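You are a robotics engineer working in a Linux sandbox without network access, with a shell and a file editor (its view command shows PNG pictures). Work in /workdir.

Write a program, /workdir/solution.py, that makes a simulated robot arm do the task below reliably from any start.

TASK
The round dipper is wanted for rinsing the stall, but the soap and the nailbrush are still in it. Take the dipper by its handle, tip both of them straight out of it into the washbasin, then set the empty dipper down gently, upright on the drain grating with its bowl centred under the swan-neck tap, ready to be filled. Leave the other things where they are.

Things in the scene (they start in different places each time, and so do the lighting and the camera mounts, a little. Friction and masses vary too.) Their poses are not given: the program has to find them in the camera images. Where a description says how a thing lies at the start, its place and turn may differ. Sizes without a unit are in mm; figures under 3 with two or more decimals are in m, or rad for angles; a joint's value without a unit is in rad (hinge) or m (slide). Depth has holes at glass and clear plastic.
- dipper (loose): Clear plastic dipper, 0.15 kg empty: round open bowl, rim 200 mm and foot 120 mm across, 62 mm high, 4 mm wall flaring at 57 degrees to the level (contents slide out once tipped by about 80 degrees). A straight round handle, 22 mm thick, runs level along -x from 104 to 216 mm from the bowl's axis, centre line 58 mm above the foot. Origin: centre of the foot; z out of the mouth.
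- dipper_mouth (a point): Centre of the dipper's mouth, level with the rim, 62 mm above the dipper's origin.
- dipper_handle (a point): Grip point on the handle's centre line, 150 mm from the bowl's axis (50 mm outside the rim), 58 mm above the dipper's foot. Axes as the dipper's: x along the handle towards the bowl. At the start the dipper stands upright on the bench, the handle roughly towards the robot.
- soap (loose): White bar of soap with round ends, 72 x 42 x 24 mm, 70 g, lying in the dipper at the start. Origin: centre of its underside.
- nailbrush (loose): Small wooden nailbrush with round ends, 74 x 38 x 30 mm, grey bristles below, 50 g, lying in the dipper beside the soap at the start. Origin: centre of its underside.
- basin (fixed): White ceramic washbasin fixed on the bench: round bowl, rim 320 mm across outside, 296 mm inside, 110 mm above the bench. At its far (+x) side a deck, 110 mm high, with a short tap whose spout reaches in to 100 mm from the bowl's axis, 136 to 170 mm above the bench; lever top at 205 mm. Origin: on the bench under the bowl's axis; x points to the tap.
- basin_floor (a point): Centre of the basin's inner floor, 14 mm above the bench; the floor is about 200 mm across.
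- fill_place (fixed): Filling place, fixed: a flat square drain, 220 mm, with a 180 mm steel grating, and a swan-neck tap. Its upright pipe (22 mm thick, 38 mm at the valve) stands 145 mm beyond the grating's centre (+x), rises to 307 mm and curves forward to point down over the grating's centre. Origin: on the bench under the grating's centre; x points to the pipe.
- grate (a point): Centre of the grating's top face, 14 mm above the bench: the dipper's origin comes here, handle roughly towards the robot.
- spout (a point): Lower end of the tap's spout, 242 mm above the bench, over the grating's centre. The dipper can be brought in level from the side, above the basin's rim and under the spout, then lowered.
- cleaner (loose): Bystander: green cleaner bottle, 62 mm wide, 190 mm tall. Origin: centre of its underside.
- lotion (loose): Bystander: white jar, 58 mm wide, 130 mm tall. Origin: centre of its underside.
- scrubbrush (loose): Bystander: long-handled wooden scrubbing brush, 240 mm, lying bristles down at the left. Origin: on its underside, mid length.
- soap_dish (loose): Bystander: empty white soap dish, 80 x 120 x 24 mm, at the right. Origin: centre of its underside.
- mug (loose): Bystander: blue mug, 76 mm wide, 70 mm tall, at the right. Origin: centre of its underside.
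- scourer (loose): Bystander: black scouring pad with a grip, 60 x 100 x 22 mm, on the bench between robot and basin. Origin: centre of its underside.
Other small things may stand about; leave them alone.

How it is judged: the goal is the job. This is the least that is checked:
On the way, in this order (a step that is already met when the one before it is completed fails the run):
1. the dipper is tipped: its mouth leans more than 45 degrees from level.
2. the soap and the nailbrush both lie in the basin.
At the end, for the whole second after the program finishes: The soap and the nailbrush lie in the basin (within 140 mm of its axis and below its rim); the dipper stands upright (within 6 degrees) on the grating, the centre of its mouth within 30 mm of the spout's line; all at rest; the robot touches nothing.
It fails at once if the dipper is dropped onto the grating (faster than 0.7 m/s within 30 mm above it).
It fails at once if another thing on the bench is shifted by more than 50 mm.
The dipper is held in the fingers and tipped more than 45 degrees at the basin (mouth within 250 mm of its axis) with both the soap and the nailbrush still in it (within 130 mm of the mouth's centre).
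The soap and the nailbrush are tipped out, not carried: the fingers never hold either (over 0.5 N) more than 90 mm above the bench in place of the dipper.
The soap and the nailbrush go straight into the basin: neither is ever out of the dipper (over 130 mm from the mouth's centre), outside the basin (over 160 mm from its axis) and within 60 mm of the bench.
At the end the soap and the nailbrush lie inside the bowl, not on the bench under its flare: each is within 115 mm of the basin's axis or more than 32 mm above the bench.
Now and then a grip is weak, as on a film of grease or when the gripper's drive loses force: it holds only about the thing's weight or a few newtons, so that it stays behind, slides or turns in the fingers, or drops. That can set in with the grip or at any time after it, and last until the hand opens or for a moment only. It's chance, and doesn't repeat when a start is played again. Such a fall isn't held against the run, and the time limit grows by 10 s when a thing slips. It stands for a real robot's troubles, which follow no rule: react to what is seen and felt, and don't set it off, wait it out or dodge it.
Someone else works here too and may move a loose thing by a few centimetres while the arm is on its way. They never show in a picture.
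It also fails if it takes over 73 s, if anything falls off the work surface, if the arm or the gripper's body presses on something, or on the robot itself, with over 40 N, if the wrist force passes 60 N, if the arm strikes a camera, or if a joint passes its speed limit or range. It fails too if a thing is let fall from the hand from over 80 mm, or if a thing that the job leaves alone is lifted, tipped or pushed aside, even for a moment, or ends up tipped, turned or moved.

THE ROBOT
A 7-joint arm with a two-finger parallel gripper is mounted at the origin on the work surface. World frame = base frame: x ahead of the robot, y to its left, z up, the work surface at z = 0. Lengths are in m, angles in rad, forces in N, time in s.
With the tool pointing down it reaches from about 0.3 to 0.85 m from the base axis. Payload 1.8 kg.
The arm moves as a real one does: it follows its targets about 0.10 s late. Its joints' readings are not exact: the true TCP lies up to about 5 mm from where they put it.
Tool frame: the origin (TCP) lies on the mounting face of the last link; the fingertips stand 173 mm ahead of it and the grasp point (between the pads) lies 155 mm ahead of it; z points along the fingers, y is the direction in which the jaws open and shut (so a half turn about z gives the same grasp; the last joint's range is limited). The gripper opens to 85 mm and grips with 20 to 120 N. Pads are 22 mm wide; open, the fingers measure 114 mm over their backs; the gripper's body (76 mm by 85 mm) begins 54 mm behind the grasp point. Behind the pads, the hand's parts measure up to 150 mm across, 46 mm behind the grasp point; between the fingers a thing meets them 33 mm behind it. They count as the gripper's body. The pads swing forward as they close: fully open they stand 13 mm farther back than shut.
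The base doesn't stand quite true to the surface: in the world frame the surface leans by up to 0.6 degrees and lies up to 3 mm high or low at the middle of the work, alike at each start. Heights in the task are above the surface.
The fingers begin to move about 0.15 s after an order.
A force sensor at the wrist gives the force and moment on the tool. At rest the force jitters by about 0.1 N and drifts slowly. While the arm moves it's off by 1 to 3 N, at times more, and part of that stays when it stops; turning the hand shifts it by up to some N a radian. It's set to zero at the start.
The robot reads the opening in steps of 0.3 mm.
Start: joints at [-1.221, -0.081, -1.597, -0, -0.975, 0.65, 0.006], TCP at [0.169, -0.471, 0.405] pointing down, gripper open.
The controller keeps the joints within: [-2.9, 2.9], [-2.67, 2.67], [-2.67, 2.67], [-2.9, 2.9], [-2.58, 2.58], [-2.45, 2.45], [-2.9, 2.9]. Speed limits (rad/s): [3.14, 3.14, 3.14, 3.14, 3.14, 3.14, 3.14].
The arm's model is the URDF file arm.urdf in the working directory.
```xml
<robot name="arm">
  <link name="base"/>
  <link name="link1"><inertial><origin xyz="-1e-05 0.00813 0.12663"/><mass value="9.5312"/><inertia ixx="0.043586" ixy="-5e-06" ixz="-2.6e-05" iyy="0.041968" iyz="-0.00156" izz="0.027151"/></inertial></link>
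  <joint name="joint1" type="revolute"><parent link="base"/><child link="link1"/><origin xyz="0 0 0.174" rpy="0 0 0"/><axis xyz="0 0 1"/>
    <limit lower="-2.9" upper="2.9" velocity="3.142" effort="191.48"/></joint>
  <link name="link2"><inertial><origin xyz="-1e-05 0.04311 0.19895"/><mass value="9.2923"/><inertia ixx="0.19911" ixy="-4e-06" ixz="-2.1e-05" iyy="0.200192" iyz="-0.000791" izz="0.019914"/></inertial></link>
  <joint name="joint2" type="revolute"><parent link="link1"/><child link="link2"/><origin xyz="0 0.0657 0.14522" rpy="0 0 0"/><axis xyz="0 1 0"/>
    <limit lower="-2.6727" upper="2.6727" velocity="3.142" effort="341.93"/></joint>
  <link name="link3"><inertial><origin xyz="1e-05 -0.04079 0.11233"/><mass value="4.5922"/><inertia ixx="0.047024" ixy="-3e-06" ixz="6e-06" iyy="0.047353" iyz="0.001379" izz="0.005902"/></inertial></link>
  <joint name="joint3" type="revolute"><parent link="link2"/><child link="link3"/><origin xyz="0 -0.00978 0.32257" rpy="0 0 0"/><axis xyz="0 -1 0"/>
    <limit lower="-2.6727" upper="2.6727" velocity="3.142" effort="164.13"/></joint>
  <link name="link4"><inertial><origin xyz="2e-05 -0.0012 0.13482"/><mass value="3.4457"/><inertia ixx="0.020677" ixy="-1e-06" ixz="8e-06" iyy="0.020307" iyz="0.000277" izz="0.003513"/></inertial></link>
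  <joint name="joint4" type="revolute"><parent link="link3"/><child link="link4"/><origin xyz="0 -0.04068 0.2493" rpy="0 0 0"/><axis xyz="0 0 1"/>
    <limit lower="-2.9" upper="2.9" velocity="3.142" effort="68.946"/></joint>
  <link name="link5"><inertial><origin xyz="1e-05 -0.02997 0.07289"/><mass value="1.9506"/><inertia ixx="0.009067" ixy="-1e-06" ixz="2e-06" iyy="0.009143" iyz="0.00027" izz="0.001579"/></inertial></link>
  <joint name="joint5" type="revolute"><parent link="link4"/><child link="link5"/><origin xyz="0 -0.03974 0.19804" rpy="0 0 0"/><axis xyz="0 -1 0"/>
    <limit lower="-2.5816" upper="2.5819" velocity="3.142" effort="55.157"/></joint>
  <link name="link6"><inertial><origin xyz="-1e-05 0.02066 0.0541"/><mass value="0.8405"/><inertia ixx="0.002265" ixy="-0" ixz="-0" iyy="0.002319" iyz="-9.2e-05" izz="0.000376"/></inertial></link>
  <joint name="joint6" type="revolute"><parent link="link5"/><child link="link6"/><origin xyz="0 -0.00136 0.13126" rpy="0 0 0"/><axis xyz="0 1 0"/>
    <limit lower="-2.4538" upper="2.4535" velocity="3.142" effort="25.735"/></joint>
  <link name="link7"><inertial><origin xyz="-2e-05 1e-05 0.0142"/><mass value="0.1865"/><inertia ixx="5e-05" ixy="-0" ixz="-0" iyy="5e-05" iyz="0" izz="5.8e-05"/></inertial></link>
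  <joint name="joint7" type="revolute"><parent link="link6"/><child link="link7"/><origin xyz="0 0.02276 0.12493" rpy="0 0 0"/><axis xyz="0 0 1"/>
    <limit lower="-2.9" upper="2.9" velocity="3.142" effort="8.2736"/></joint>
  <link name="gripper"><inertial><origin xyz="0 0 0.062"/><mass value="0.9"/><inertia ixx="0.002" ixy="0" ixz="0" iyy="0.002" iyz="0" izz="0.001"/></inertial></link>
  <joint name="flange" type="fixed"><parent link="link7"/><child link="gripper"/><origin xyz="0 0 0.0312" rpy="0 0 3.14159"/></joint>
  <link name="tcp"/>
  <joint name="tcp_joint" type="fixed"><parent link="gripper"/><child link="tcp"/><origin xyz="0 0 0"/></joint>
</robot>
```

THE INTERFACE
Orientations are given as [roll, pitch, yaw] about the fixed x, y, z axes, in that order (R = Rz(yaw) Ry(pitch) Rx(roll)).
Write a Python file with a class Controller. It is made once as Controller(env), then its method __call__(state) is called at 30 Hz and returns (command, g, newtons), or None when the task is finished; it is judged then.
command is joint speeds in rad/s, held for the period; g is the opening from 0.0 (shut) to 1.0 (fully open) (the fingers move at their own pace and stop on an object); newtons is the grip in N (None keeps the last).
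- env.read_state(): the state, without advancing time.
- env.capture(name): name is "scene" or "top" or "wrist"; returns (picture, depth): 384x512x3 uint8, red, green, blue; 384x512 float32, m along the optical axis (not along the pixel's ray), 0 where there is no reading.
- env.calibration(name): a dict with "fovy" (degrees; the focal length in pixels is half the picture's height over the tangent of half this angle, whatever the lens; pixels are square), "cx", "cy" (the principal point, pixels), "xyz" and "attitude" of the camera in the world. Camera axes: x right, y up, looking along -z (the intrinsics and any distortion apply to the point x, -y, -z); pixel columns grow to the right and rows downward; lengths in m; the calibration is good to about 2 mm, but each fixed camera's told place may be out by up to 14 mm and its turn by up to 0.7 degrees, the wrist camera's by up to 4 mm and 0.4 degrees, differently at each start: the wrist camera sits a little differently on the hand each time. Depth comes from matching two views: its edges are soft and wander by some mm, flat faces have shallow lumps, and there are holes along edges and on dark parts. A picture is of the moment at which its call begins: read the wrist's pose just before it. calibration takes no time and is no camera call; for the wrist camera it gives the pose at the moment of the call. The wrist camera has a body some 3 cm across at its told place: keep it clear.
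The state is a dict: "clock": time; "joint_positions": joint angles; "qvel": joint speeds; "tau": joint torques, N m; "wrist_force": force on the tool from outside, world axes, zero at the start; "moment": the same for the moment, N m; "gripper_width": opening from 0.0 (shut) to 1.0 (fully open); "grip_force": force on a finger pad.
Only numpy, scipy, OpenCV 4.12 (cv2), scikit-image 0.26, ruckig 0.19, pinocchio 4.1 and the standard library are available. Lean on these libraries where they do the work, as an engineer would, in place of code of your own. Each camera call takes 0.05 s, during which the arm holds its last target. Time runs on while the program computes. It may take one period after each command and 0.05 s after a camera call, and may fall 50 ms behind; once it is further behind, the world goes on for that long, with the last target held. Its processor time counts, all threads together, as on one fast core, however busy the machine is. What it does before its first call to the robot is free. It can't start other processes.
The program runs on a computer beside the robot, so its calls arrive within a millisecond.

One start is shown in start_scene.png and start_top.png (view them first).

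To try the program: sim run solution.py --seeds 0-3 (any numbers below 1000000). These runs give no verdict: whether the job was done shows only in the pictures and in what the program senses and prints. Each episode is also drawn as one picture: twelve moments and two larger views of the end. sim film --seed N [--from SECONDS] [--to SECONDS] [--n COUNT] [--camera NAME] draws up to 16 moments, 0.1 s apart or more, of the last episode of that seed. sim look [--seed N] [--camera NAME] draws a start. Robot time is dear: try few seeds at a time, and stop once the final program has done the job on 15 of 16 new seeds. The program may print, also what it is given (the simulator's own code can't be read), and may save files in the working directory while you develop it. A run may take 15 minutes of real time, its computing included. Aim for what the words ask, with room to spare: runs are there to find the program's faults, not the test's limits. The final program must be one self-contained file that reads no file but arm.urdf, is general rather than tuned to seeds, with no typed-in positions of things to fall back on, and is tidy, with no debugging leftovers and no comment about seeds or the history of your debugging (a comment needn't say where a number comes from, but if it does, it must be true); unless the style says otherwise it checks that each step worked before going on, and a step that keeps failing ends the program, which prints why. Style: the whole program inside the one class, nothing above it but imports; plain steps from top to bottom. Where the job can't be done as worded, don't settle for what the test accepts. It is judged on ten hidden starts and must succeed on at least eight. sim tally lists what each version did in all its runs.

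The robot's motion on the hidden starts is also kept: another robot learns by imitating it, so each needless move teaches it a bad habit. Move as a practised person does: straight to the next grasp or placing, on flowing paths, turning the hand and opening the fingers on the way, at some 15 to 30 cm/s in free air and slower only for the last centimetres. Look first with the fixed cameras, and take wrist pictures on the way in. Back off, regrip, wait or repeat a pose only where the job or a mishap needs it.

View /workdir/start_scene.png

View /workdir/start_top.png

```bash
cd /workdir; ls -la; sim --help; sim run --help; sim look --help; sim film --help; nproc; python3 -V
```

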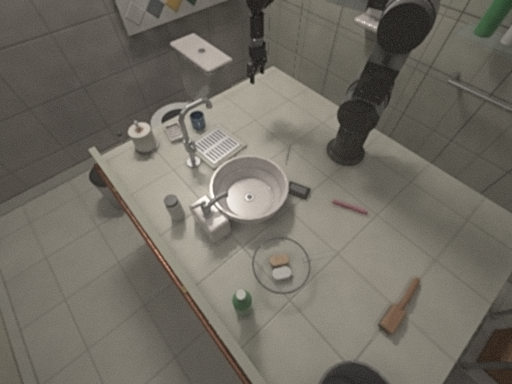

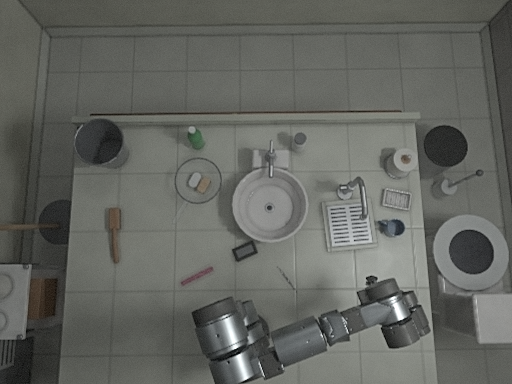

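```text
total 552
drwxr-xr-x  3 agent agent   4096 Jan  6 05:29 .
drwxr-xr-x 23 root  root    4096 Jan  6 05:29 ..
-rw-r--r--  1 agent agent   3490 Jan  1  1970 arm.urdf
drwxr-xr-x  2 agent agent   4096 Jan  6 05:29 pics
-rw-r--r--  1 agent agent 275553 Jan  1  1970 start_scene.png
-rw-r--r--  1 agent agent 266594 Jan  1  1970 start_top.png
usage: sim [-h] {run,look,film,tally} ...

positional arguments:
  {run,look,film,tally}

options:
  -h, --help            show this help message and exit
usage: sim run [-h] [--seeds SEEDS] [--film] program

positional arguments:
  program

options:
  -h, --help     show this help message and exit
  --seeds SEEDS
  --film
usage: sim look [-h] [--seed SEED] [--camera CAMERA]

options:
  -h, --help       show this help message and exit
  --seed SEED
  --camera CAMERA
usage: sim film [-h] [--seed SEED] [--from START] [--to STOP] [--n N]
                [--camera CAMERA]

options:
  -h, --help       show this help message and exit
  --seed SEED
  --from START
  --to STOP
  --n N
  --camera CAMERA
4
Python 3.13.15
```

```bash
cd /workdir; mkdir -p data dev; cat > dev/grab.py <<'E'
import numpy as np, pickle, os, glob
class Controller:
    def __init__(s, env):
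        s.env=env
    def __call__(s, st):
        d={'state':st}
        for n in ('top','scene','wrist'):
            c=s.env.calibration(n)
            d[n]=(c,)+tuple(s.env.capture(n))
        d['top2']=(s.env.calibration('top'),)+tuple(s.env.capture('top'))
        print({n:d[n][0] for n in ('top','scene','wrist')}); print(st)
        import time
        pickle.dump(d,open('/workdir/data/g_%d.pkl'%int(time.time()*1000),'wb'))
        return None
E
sim run dev/grab.py --seeds 0-7; ls data pics
```

```text
seed 0: ran (1.5 s)
  peaks (forces smoothed over 0.04 s; joint_speed as a share of its limit): {'wrist_N': 0.12, 'joint_speed': 0.0}
  printed:
    {'top': {'fovy': 49.57415281542386, 'cx': 254.24534916910628, 'cy': 195.07709901678635, 'xyz': array([ 0.25659495, -0.05155795,  1.81814295]), 'attitude': array([ 0.18331696,  0.00456013, -1.58377892])}, 'scene': {'fovy': 72.2759194789455, 'cx': 252.3239763578119, 'cy': 193.07443061111223, 'xyz': array([0.91638755, 0.38505287, 1.00553031]), 'attitude': array([ 0.58174843, -0.0146943 ,  2.43126145])}, 'wrist': {'fovy': 52.54371929592721, 'cx': 254.70118469596963, 'cy': 190.40510046104498, 'xyz': array([ 0.18231365, -0.54220439,  0.37050157]), 'attitude': array([-2.97047203e-01,  1.96631552e-03, -2.79698594e+00])}}
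    {'clock': 0.0, 'joint_positions': array([-1.22083772e+00, -7.56175059e-02, -1.59722482e+00,  1.33477976e-03,
           -9.77386788e-01,  6.50429825e-01,  6.24159455e-03]), 'qvel': array([-0.00060094, -0.00058055, -0.00019612,  0.00040727, -0.00092586,
            0.00273668,  0.00022356]), 'tau': array([-1.71243313e-01, -3.38827085e+01,  4.69058278e+01, -1.74897816e+00,
            2.26968298e+00,  5.00623127e-03,  2.36401822e-02]), 'wrist_force': array([0., 0., 0.]), 'moment': array([-0.00183341, -0.00118592, -0.00275774]), 'grip_force': 0.0, 'gripper_width': 1.0008196721311475}
seed 1: ran (1.5 s)
  peaks (forces smoothed over 0.04 s; joint_speed as a share of its limit): {'wrist_N': 0.12, 'joint_speed': 0.0}
  printed:
    {'top': {'fovy': 49.57415281542386, 'cx': 254.24534916910628, 'cy': 195.07709901678635, 'xyz': array([ 0.2282751 , -0.03835151,  1.8335041 ]), 'attitude': array([ 0.18821719,  0.0144789 , -1.59068228])}, 'scene': {'fovy': 72.2759194789455, 'cx': 252.3239763578119, 'cy': 193.07443061111223, 'xyz': array([0.92313944, 0.36391446, 0.960973  ]), 'attitude': array([ 0.58058967, -0.00721145,  2.39431356])}, 'wrist': {'fovy': 52.54371929592721, 'cx': 254.70118469596963, 'cy': 190.40510046104498, 'xyz': array([ 0.18231273, -0.5422045 ,  0.37049914]), 'attitude': array([-2.97047203e-01,  1.96631552e-03, -2.79698594e+00])}}
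    {'clock': 0.0, 'joint_positions': array([-1.22081129e+00, -7.55932872e-02, -1.59726168e+00,  1.30847499e-03,
           -9.77379323e-01,  6.50499725e-01,  6.18936051e-03]), 'qvel': array([-4.04167385e-04, -8.08127320e-05,  2.37117002e-03,  1.57137518e-03,
           -7.56947774e-04,  1.71527595e-03,  6.09079160e-04]), 'tau': array([-1.67805222e-01, -3.38571259e+01,  4.69181263e+01, -1.71852486e+00,
            2.29247169e+00,  1.48317679e-02,  2.32396264e-02]), 'wrist_force': array([0., 0., 0.]), 'moment': array([ 0.00272136, -0.00622635,  0.00184213]), 'grip_force': 0.0, 'gripper_width': 1.0008196721311475}
seed 2: ran (1.5 s)
  peaks (forces smoothed over 0.04 s; joint_speed as a share of its limit): {'wrist_N': 0.12, 'joint_speed': 0.0}
  printed:
    {'top': {'fovy': 49.57415281542386, 'cx': 254.24534916910628, 'cy': 195.07709901678635, 'xyz': array([ 0.24652327, -0.02577234,  1.84941299]), 'attitude': array([ 0.19012656, -0.01327526, -1.56015218])}, 'scene': {'fovy': 72.2759194789455, 'cx': 252.3239763578119, 'cy': 193.07443061111223, 'xyz': array([0.93257976, 0.39914358, 0.98254054]), 'attitude': array([0.59855617, 0.00802614, 2.42156985])}, 'wrist': {'fovy': 52.54371929592721, 'cx': 254.70118469596963, 'cy': 190.40510046104498, 'xyz': array([ 0.1823108 , -0.54220848,  0.37049719]), 'attitude': array([-2.97047203e-01,  1.96631552e-03, -2.79698594e+00])}}
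    {'clock': 0.0, 'joint_positions': array([-1.22077572e+00, -7.55923827e-02, -1.59724468e+00,  1.33231541e-03,
           -9.77408074e-01,  6.50520926e-01,  6.20697224e-03]), 'qvel': array([ 0.00158352,  0.00045608,  0.00172471, -0.00057373, -0.00092306,
            0.00102867,  0.00019312]), 'tau': array([-1.71704834e-01, -3.38806079e+01,  4.68798910e+01, -1.74925721e+00,
            2.27669162e+00,  6.74249050e-03, -4.03151733e-03]), 'wrist_force': array([0., 0., 0.]), 'moment': array([ 0.00068537,  0.0035756 , -0.00194741]), 'grip_force': 0.0, 'gripper_width': 1.0008196721311475}
seed 3: ran (1.5 s)
  peaks (forces smoothed over 0.04 s; joint_speed as a share of its limit): {'wrist_N': 0.12, 'joint_speed': 0.0}
  printed:
    {'top': {'fovy': 49.57415281542386, 'cx': 254.24534916910628, 'cy': 195.07709901678635, 'xyz': array([ 0.25967965, -0.04125985,  1.84637207]), 'attitude': array([ 0.16583753,  0.00199183, -1.54736136])}, 'scene': {'fovy': 72.2759194789455, 'cx': 252.3239763578119, 'cy': 193.07443061111223, 'xyz': array([0.9349998 , 0.38411054, 0.98525472]), 'attitude': array([0.5916795 , 0.00665968, 2.41803913])}, 'wrist': {'fovy': 52.54371929592721, 'cx': 254.70118469596963, 'cy': 190.40510046104498, 'xyz': array([ 0.18231268, -0.54220556,  0.3704999 ]), 'attitude': array([-2.97047203e-01,  1.96631552e-03, -2.79698594e+00])}}
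    {'clock': 0.0, 'joint_positions': array([-1.22080135e+00, -7.55971377e-02, -1.59727107e+00,  1.32931222e-03,
           -9.77343755e-01,  6.50485801e-01,  6.21530529e-03]), 'qvel': array([ 8.81115300e-04,  7.21652970e-04,  6.52751626e-04, -2.60428908e-04,
           -1.57499211e-03, -1.24886135e-04,  1.76435450e-05]), 'tau': array([-1.45731759e-01, -3.38696832e+01,  4.68932474e+01, -1.77262065e+00,
            2.27602652e+00,  2.15913126e-02,  2.85788385e-02]), 'wrist_force': array([0., 0., 0.]), 'moment': array([-0.00181119, -0.00251788, -0.00385027]), 'grip_force': 0.0, 'gripper_width': 1.0008196721311475}
seed 4: ran (1.5 s)
  peaks (forces smoothed over 0.04 s; joint_speed as a share of its limit): {'wrist_N': 0.12, 'joint_speed': 0.0}
  printed:
    {'top': {'fovy': 49.57415281542386, 'cx': 254.24534916910628, 'cy': 195.07709901678635, 'xyz': array([ 0.2324687 , -0.05182959,  1.83102701]), 'attitude': array([ 0.19115289,  0.0159202 , -1.56298075])}, 'scene': {'fovy': 72.2759194789455, 'cx': 252.3239763578119, 'cy': 193.07443061111223, 'xyz': array([0.93079982, 0.40664632, 0.99227172]), 'attitude': array([ 6.14080208e-01, -1.38956716e-05,  2.38767438e+00])}, 'wrist': {'fovy': 52.54371929592721, 'cx': 254.70118469596963, 'cy': 190.40510046104498, 'xyz': array([ 0.18231305, -0.54220325,  0.37049894]), 'attitude': array([-2.97047203e-01,  1.96631552e-03, -2.79698594e+00])}}
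    {'clock': 0.0, 'joint_positions': array([-1.22080506e+00, -7.55921746e-02, -1.59725214e+00,  1.35050203e-03,
           -9.77373810e-01,  6.50483999e-01,  6.15795814e-03]), 'qvel': array([ 3.55629362e-04, -6.20808099e-04,  3.00537491e-04,  7.24629444e-04,
           -1.05890230e-03,  4.24315290e-04,  1.41546172e-05]), 'tau': array([-1.62524050e-01, -3.39013120e+01,  4.68838987e+01, -1.74456565e+00,
            2.26438865e+00,  4.04215515e-02, -1.02289153e-02]), 'wrist_force': array([0., 0., 0.]), 'moment': array([ 0.00715156, -0.00513655,  0.00767995]), 'grip_force': 0.0, 'gripper_width': 1.0008196721311475}
seed 5: ran (1.5 s)
  peaks (forces smoothed over 0.04 s; joint_speed as a share of its limit): {'wrist_N': 0.12, 'joint_speed': 0.0}
  printed:
    {'top': {'fovy': 49.57415281542386, 'cx': 254.24534916910628, 'cy': 195.07709901678635, 'xyz': array([ 0.24422131, -0.0296683 ,  1.82218487]), 'attitude': array([ 0.18186429, -0.00565925, -1.59217188])}, 'scene': {'fovy': 72.2759194789455, 'cx': 252.3239763578119, 'cy': 193.07443061111223, 'xyz': array([0.92667695, 0.37725662, 0.98957024]), 'attitude': array([ 0.59186166, -0.01422345,  2.46824381])}, 'wrist': {'fovy': 52.54371929592721, 'cx': 254.70118469596963, 'cy': 190.40510046104498, 'xyz': array([ 0.18231133, -0.5422085 ,  0.37049869]), 'attitude': array([-2.97047203e-01,  1.96631552e-03, -2.79698594e+00])}}
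    {'clock': 0.0, 'joint_positions': array([-1.22079936e+00, -7.56201959e-02, -1.59725901e+00,  1.28901215e-03,
           -9.77368790e-01,  6.50450794e-01,  6.14995412e-03]), 'qvel': array([ 8.46763201e-05, -1.21606001e-03,  1.32749786e-03,  3.86295455e-04,
           -9.81855814e-04, -1.00328376e-03, -7.66023495e-04]), 'tau': array([-1.51853583e-01, -3.39075256e+01,  4.69073456e+01, -1.78439620e+00,
            2.25977220e+00,  3.89076548e-04,  3.40800819e-02]), 'wrist_force': array([0., 0., 0.]), 'moment': array([-0.00060439,  0.00161776,  0.00259328]), 'grip_force': 0.0, 'gripper_width': 1.0008196721311475}
seed 6: ran (1.5 s)
  peaks (forces smoothed over 0.04 s; joint_speed as a share of its limit): {'wrist_N': 0.12, 'joint_speed': 0.0}
  printed:
    {'top': {'fovy': 49.57415281542386, 'cx': 254.24534916910628, 'cy': 195.07709901678635, 'xyz': array([ 0.26754201, -0.05365797,  1.83018818]), 'attitude': array([ 0.17602724, -0.0019725 , -1.55730805])}, 'scene': {'fovy': 72.2759194789455, 'cx': 252.3239763578119, 'cy': 193.07443061111223, 'xyz': array([0.92022982, 0.38429714, 0.99740781]), 'attitude': array([ 5.72722686e-01, -1.13902125e-03,  2.41682355e+00])}, 'wrist': {'fovy': 52.54371929592721, 'cx': 254.70118469596963, 'cy': 190.40510046104498, 'xyz': array([ 0.18231278, -0.54220454,  0.37049931]), 'attitude': array([-2.97047203e-01,  1.96631552e-03, -2.79698594e+00])}}
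    {'clock': 0.0, 'joint_positions': array([-1.22084009e+00, -7.56245364e-02, -1.59725997e+00,  1.31797498e-03,
           -9.77416856e-01,  6.50516365e-01,  6.19567754e-03]), 'qvel': array([ 0.0008334 , -0.00072615,  0.0004889 ,  0.00082416, -0.00130111,
            0.0003421 ,  0.00014159]), 'tau': array([-1.40828706e-01, -3.38584516e+01,  4.69069196e+01, -1.74438887e+00,
            2.24846787e+00,  1.98558249e-02,  5.37830689e-03]), 'wrist_force': array([0., 0., 0.]), 'moment': array([0.00314628, 0.00114497, 0.00145927]), 'grip_force': 0.0, 'gripper_width': 1.0008196721311475}
seed 7: ran (1.5 s)
  peaks (forces smoothed over 0.04 s; joint_speed as a share of its limit): {'wrist_N': 0.12, 'joint_speed': 0.0}
  printed:
    {'top': {'fovy': 49.57415281542386, 'cx': 254.24534916910628, 'cy': 195.07709901678635, 'xyz': array([ 0.22538955, -0.05136804,  1.81827156]), 'attitude': array([ 0.20194166,  0.01038491, -1.53863478])}, 'scene': {'fovy': 72.2759194789455, 'cx': 252.3239763578119, 'cy': 193.07443061111223, 'xyz': array([0.90665936, 0.3763948 , 0.96255974]), 'attitude': array([0.59545581, 0.00759738, 2.41883156])}, 'wrist': {'fovy': 52.54371929592721, 'cx': 254.70118469596963, 'cy': 190.40510046104498, 'xyz': array([ 0.18231236, -0.5422027 ,  0.37049656]), 'attitude': array([-2.97047203e-01,  1.96631552e-03, -2.79698594e+00])}}
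    {'clock': 0.0, 'joint_positions': array([-1.22083041e+00, -7.55912733e-02, -1.59726560e+00,  1.27886369e-03,
           -9.77373597e-01,  6.50459352e-01,  6.19428846e-03]), 'qvel': array([ 8.05602003e-04,  9.48642356e-05,  2.02257569e-03, -3.63916986e-04,
           -1.07912783e-03,  1.22030471e-03, -4.89752292e-04]), 'tau': array([-1.18750218e-01, -3.38983470e+01,  4.68643717e+01, -1.72071481e+00,
            2.26250767e+00, -2.24977435e-02,  2.55204541e-02]), 'wrist_force': array([0., 0., 0.]), 'moment': array([-0.00384058,  0.00257198,  0.00696766]), 'grip_force': 0.0, 'gripper_width': 1.0008196721311475}
8 run
data:
g_1799213372553.pkl
g_1799213372557.pkl
g_1799213372809.pkl
g_1799213375964.pkl
g_1799213375991.pkl
g_1799213376302.pkl
g_1799213376556.pkl

pics:
```

```bash
cd /workdir; cat > dev/view.py <<'E'
import pickle,glob,cv2,numpy as np
fs=sorted(glob.glob('data/g_*.pkl'))
D=[pickle.load(open(f,'rb')) for f in fs]
for d in D: print(d['top'][0]['xyz'])
def grid(ims,n):
    while len(ims)%n: ims.append(ims[0]*0)
    return np.vstack([np.hstack(ims[i:i+n]) for i in range(0,len(ims),n)])
cv2.imwrite('dev/a.png',grid([cv2.resize(d['top'][1][100:320,60:440,::-1],None,fx=2.4,fy=2.4,interpolation=cv2.INTER_CUBIC) for d in D[:6]],2))
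cv2.imwrite('dev/b.png',grid([cv2.resize(d['scene'][1][70:350,100:420,::-1],None,fx=2.,fy=2.,interpolation=cv2.INTER_CUBIC) for d in D[:6]],3))
def cloud(c,dep):
    from scipy.spatial.transform import Rotation as Ro
    f=192/np.tan(np.radians(c['fovy'])/2); v,u=np.mgrid[:384,:512]
    P=np.stack([(u-c['cx'])/f*dep,-(v-c['cy'])/f*dep,-dep],-1)
    return P@Ro.from_euler('xyz',c['attitude']).as_matrix().T+c['xyz']
ims=[]
for d in D[:2]:
  for n in ('top','scene'):
    c,im,dep=d[n]; z=cloud(c,dep)[...,2]
    v=cv2.applyColorMap(np.clip((z+.03)/.18*255,0,255).astype(np.uint8),cv2.COLORMAP_JET); v[dep==0]=0
    ims.append(cv2.resize(v,None,fx=1.8,fy=1.8,interpolation=cv2.INTER_NEAREST))
cv2.imwrite('dev/c.png',grid(ims,2))
E
python3 dev/view.py
```

View /workdir/dev/a.png

View /workdir/dev/b.png

View /workdir/dev/c.png

```text
[ 0.24652327 -0.02577234  1.84941299]
[ 0.2282751  -0.03835151  1.8335041 ]
[ 0.25659495 -0.05155795  1.81814295]
[ 0.24422131 -0.0296683   1.82218487]
[ 0.26754201 -0.05365797  1.83018818]
[ 0.2324687  -0.05182959  1.83102701]
[ 0.22538955 -0.05136804  1.81827156]
```

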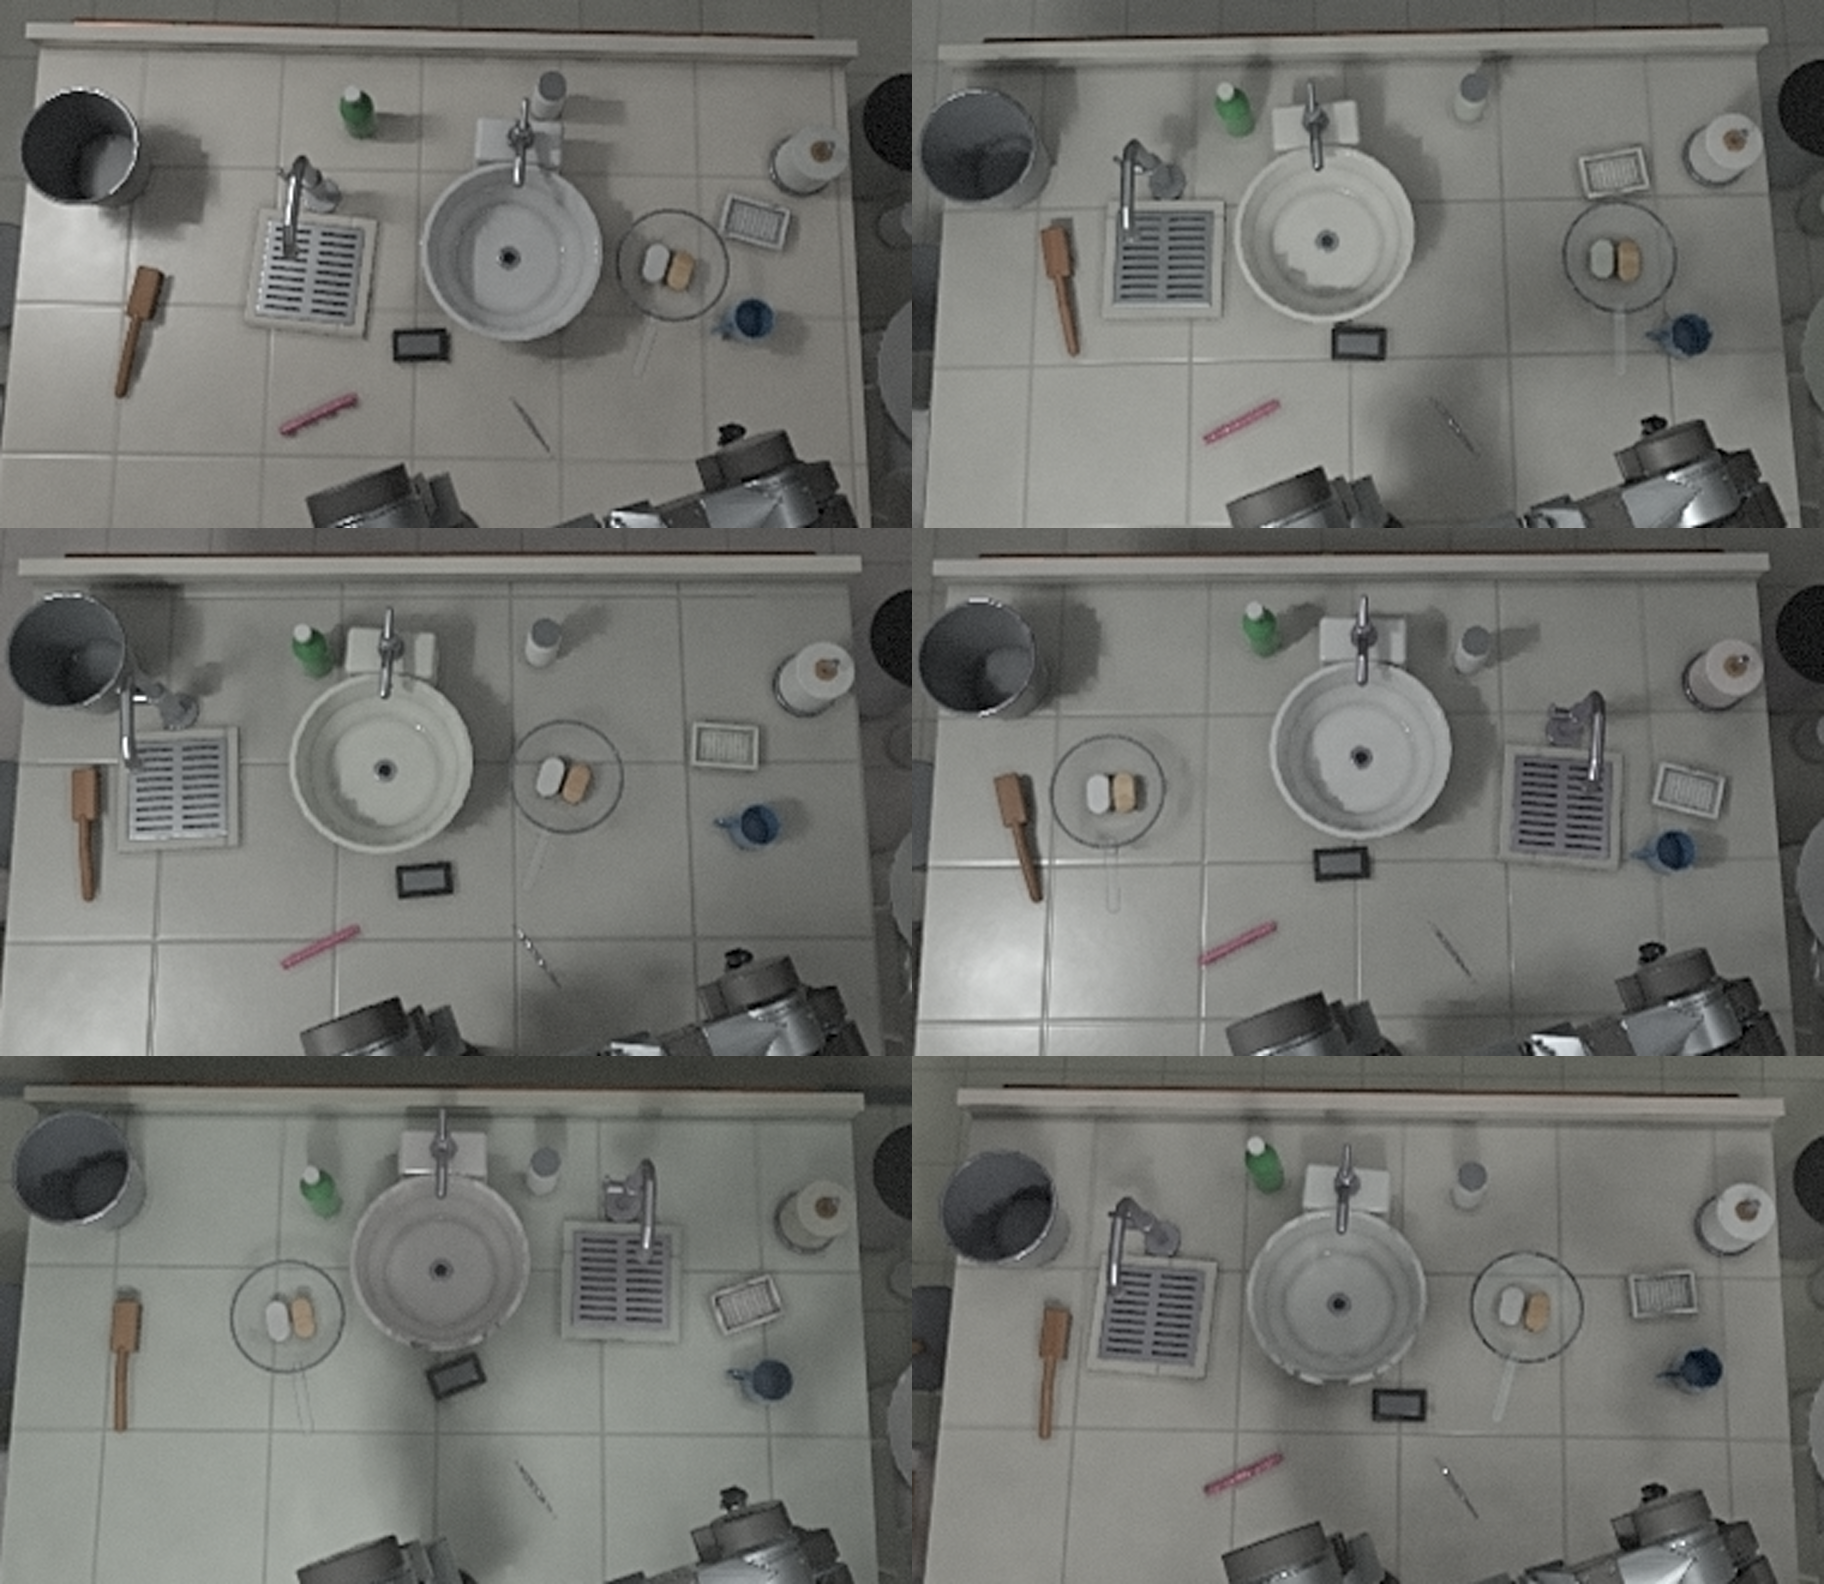

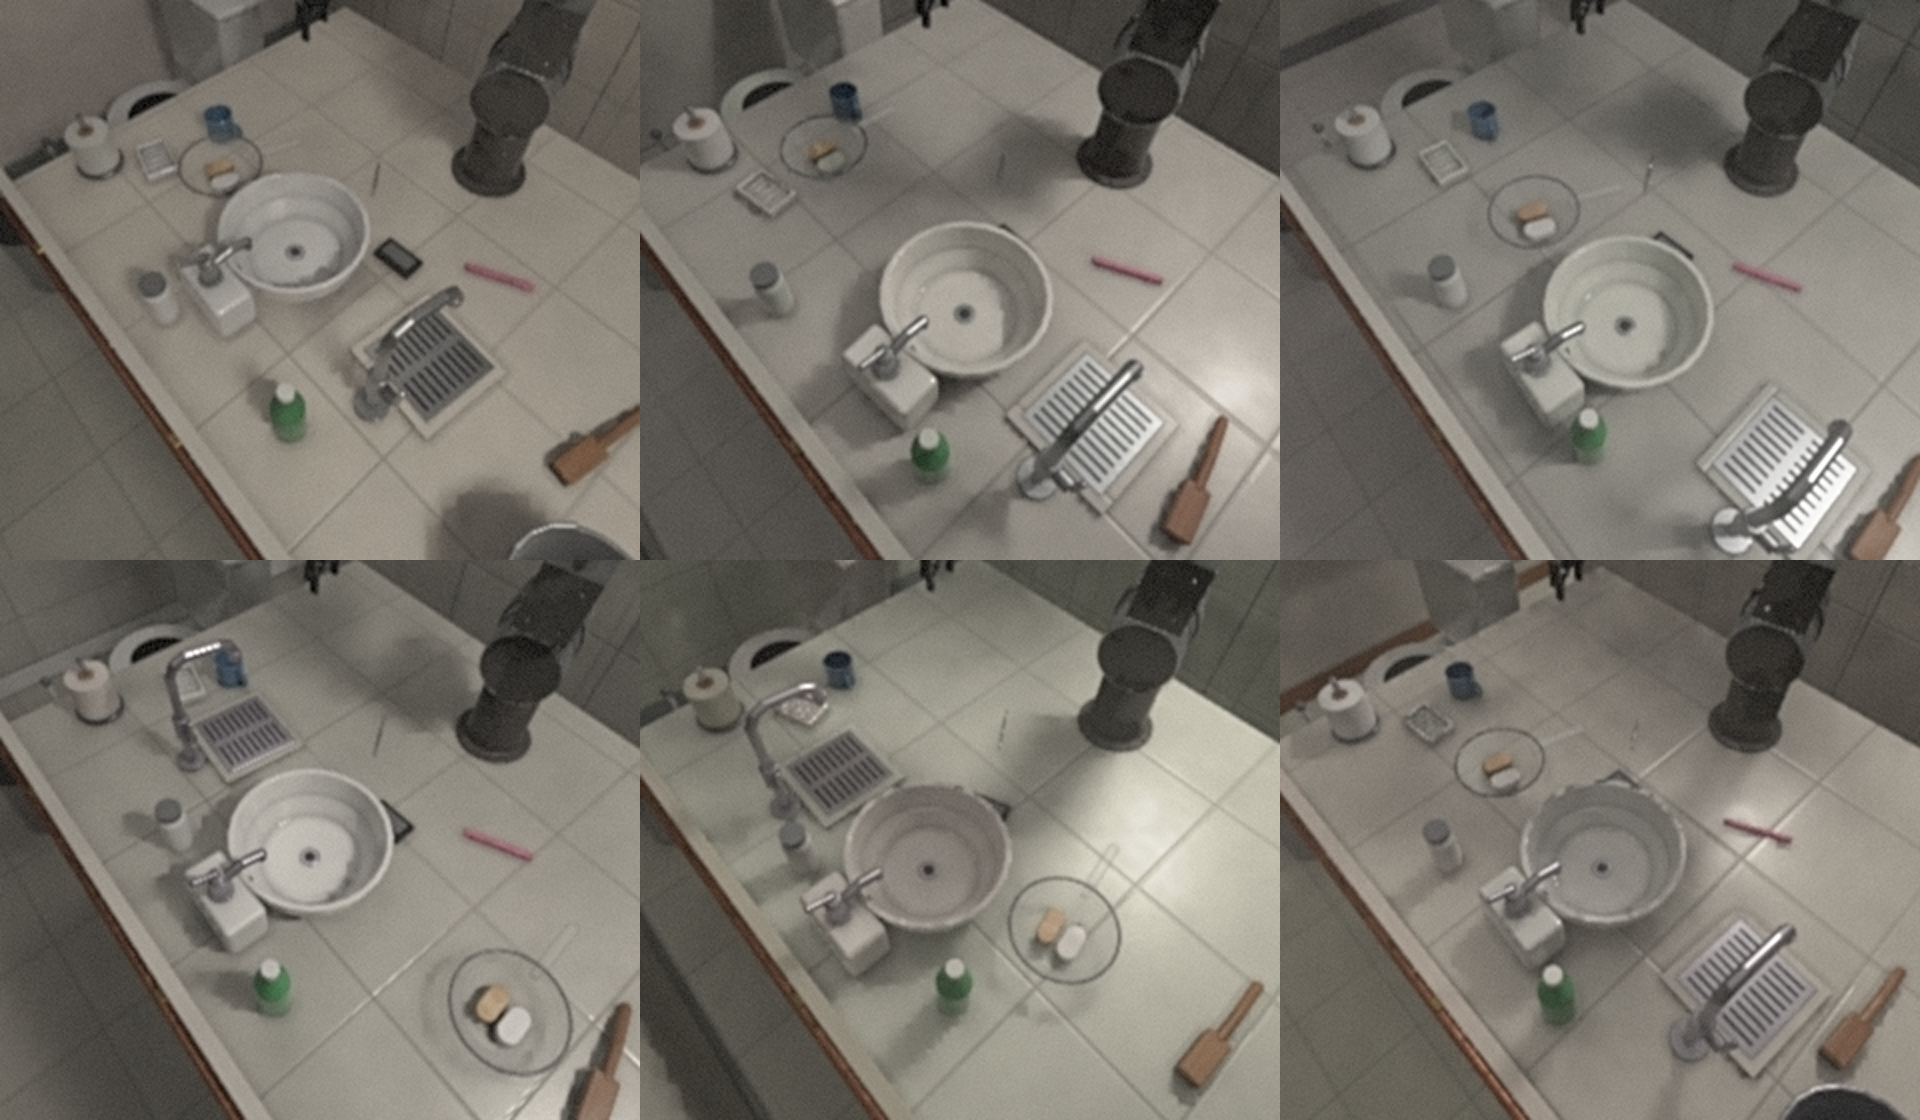

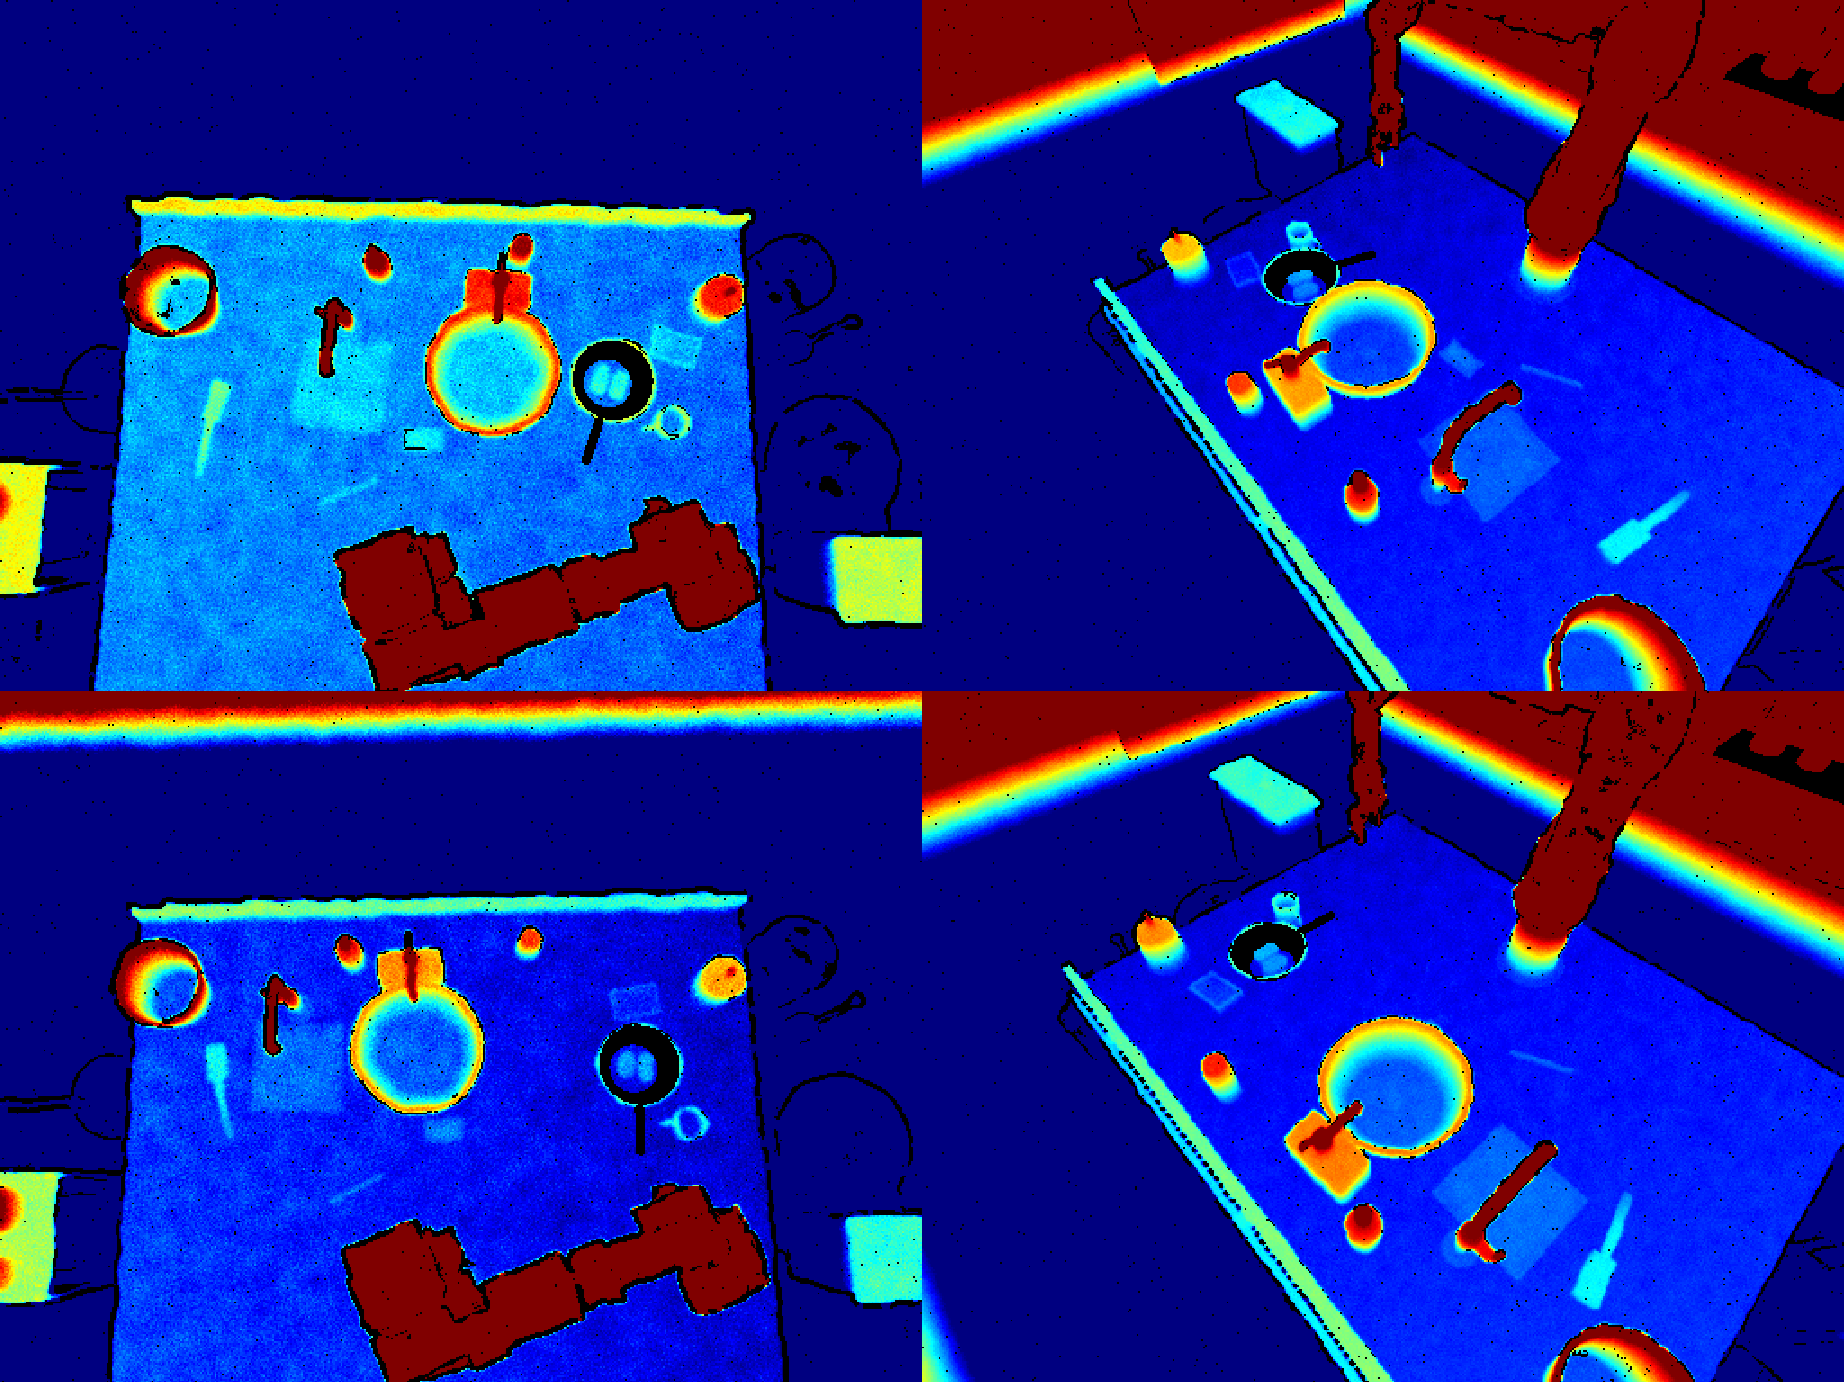

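```bash
cd /workdir; cat > dev/view2.py <<'E'
exec(open('dev/view.py').read().split("cv2.imwrite('dev/a")[0])
from scipy.spatial.transform import Rotation as Ro
def cloud(c,dep):
    f=192/np.tan(np.radians(c['fovy'])/2); v,u=np.mgrid[:384,:512]
    P=np.stack([(u-c['cx'])/f*dep,-(v-c['cy'])/f*dep,-dep],-1)
    return P@Ro.from_euler('xyz',c['attitude']).as_matrix().T+c['xyz']
ims=[]
for i,d in enumerate(D):
  for n in ('top','scene'):
    c,im,dep=d[n]; P=cloud(c,dep)
    m=(dep>0)&(abs(P[...,2])<.04)&(P[...,0]>.15)&(P[...,0]<.85)&(abs(P[...,1])<.6)
    Q=P[m]; A=np.c_[Q[:,:2]-[.5,0],np.ones(len(Q))]; k=np.ones(len(Q),bool)
    for t in (.015,.008,.006,.006):
        w=np.linalg.lstsq(A[k],Q[k,2],rcond=None)[0]; k=abs(A@w-Q[:,2])<t
    print(n,w.round(4),(A@w-Q[:,2])[k].std().round(4))
    z=P[...,2]-(P[...,0]-.5)*w[0]-P[...,1]*w[1]-w[2]
    h=cv2.morphologyEx((dep==0).astype(np.uint8),cv2.MORPH_OPEN,np.ones((4,4)))
    h[:100]=0;h[300:]=0;h[:,:100]=0;h[:,430:]=0
    nn,l,s,ce=cv2.connectedComponentsWithStats(h); j=1+s[1:,4].argmax(); u,v=ce[j].astype(int)
    vv=cv2.applyColorMap(np.clip((z+.01)/.1*255,0,255).astype(np.uint8),cv2.COLORMAP_JET); vv[dep==0]=0
    if i in(1,3,4):
      for a in (vv,im[...,::-1]): ims.append(cv2.resize(a[v-60:v+60,u-60:u+60],None,fx=4,fy=4,interpolation=cv2.INTER_NEAREST))
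cv2.imwrite('dev/c.png',grid(ims,4))
import pinocchio as pin
m=pin.buildModelFromUrdf('arm.urdf'); da=m.createData()
q=D[0]['state']['joint_positions']; pin.framesForwardKinematics(m,da,q); T=da.oMf[m.getFrameId('tcp')]; print(T)
c=D[0]['wrist'][0]; print(T.rotation.T@(c['xyz']-T.translation), T.rotation.T@Ro.from_euler('xyz',c['attitude']).as_matrix())
c,im,dep=D[0]['wrist']; vv=cv2.applyColorMap(np.clip(dep/.5*255,0,255).astype(np.uint8),cv2.COLORMAP_JET); vv[dep==0]=0
print(dep[dep>0].min())
cv2.imwrite('dev/a.png',np.hstack([im[...,::-1],vv]))
E
python3 dev/view2.py
```

View /workdir/dev/c.png

View /workdir/dev/a.png

```text
[ 0.24652327 -0.02577234  1.84941299]
[ 0.2282751  -0.03835151  1.8335041 ]
[ 0.25659495 -0.05155795  1.81814295]
[ 0.24422131 -0.0296683   1.82218487]
[ 0.26754201 -0.05365797  1.83018818]
[ 0.2324687  -0.05182959  1.83102701]
[ 0.22538955 -0.05136804  1.81827156]
top [0.0063 0.007  0.0168] 0.0032
scene [ 0.0016  0.0146 -0.0094] 0.0021
top [ 0.0001  0.0151 -0.0062] 0.0032
scene [ 0.0038  0.0097 -0.0063] 0.0021
top [0.0014 0.0077 0.0081] 0.0032
scene [-0.0053  0.0132  0.005 ] 0.0022
top [-0.0007  0.0039 -0.0047] 0.0032
scene [-0.0024 -0.0017  0.007 ] 0.0021
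top [ 0.007  -0.0037  0.0015] 0.0032
scene [0.0078 0.0075 0.002 ] 0.0021
top [ 0.0032  0.0092 -0.0151] 0.0032
scene [-0.0054  0.0033  0.0111] 0.0021
top [0.0152 0.0047 0.0048] 0.0032
scene [-0.0036  0.008   0.001 ] 0.0021
  R =
   0.337143   -0.941452 -0.00148994
  -0.941419   -0.337144  0.00796035
-0.00799661 -0.00128112   -0.999967
  p =  0.168826 -0.470482  0.401611

[0.07232031 0.0115264  0.03052135] [[ 7.30234758e-04  9.58514293e-01  2.85043535e-01]
 [ 9.99999503e-01 -8.93593410e-04  4.43046921e-04]
 [ 6.79379830e-04  2.85043069e-01 -9.58514469e-01]]
0.075844295
```

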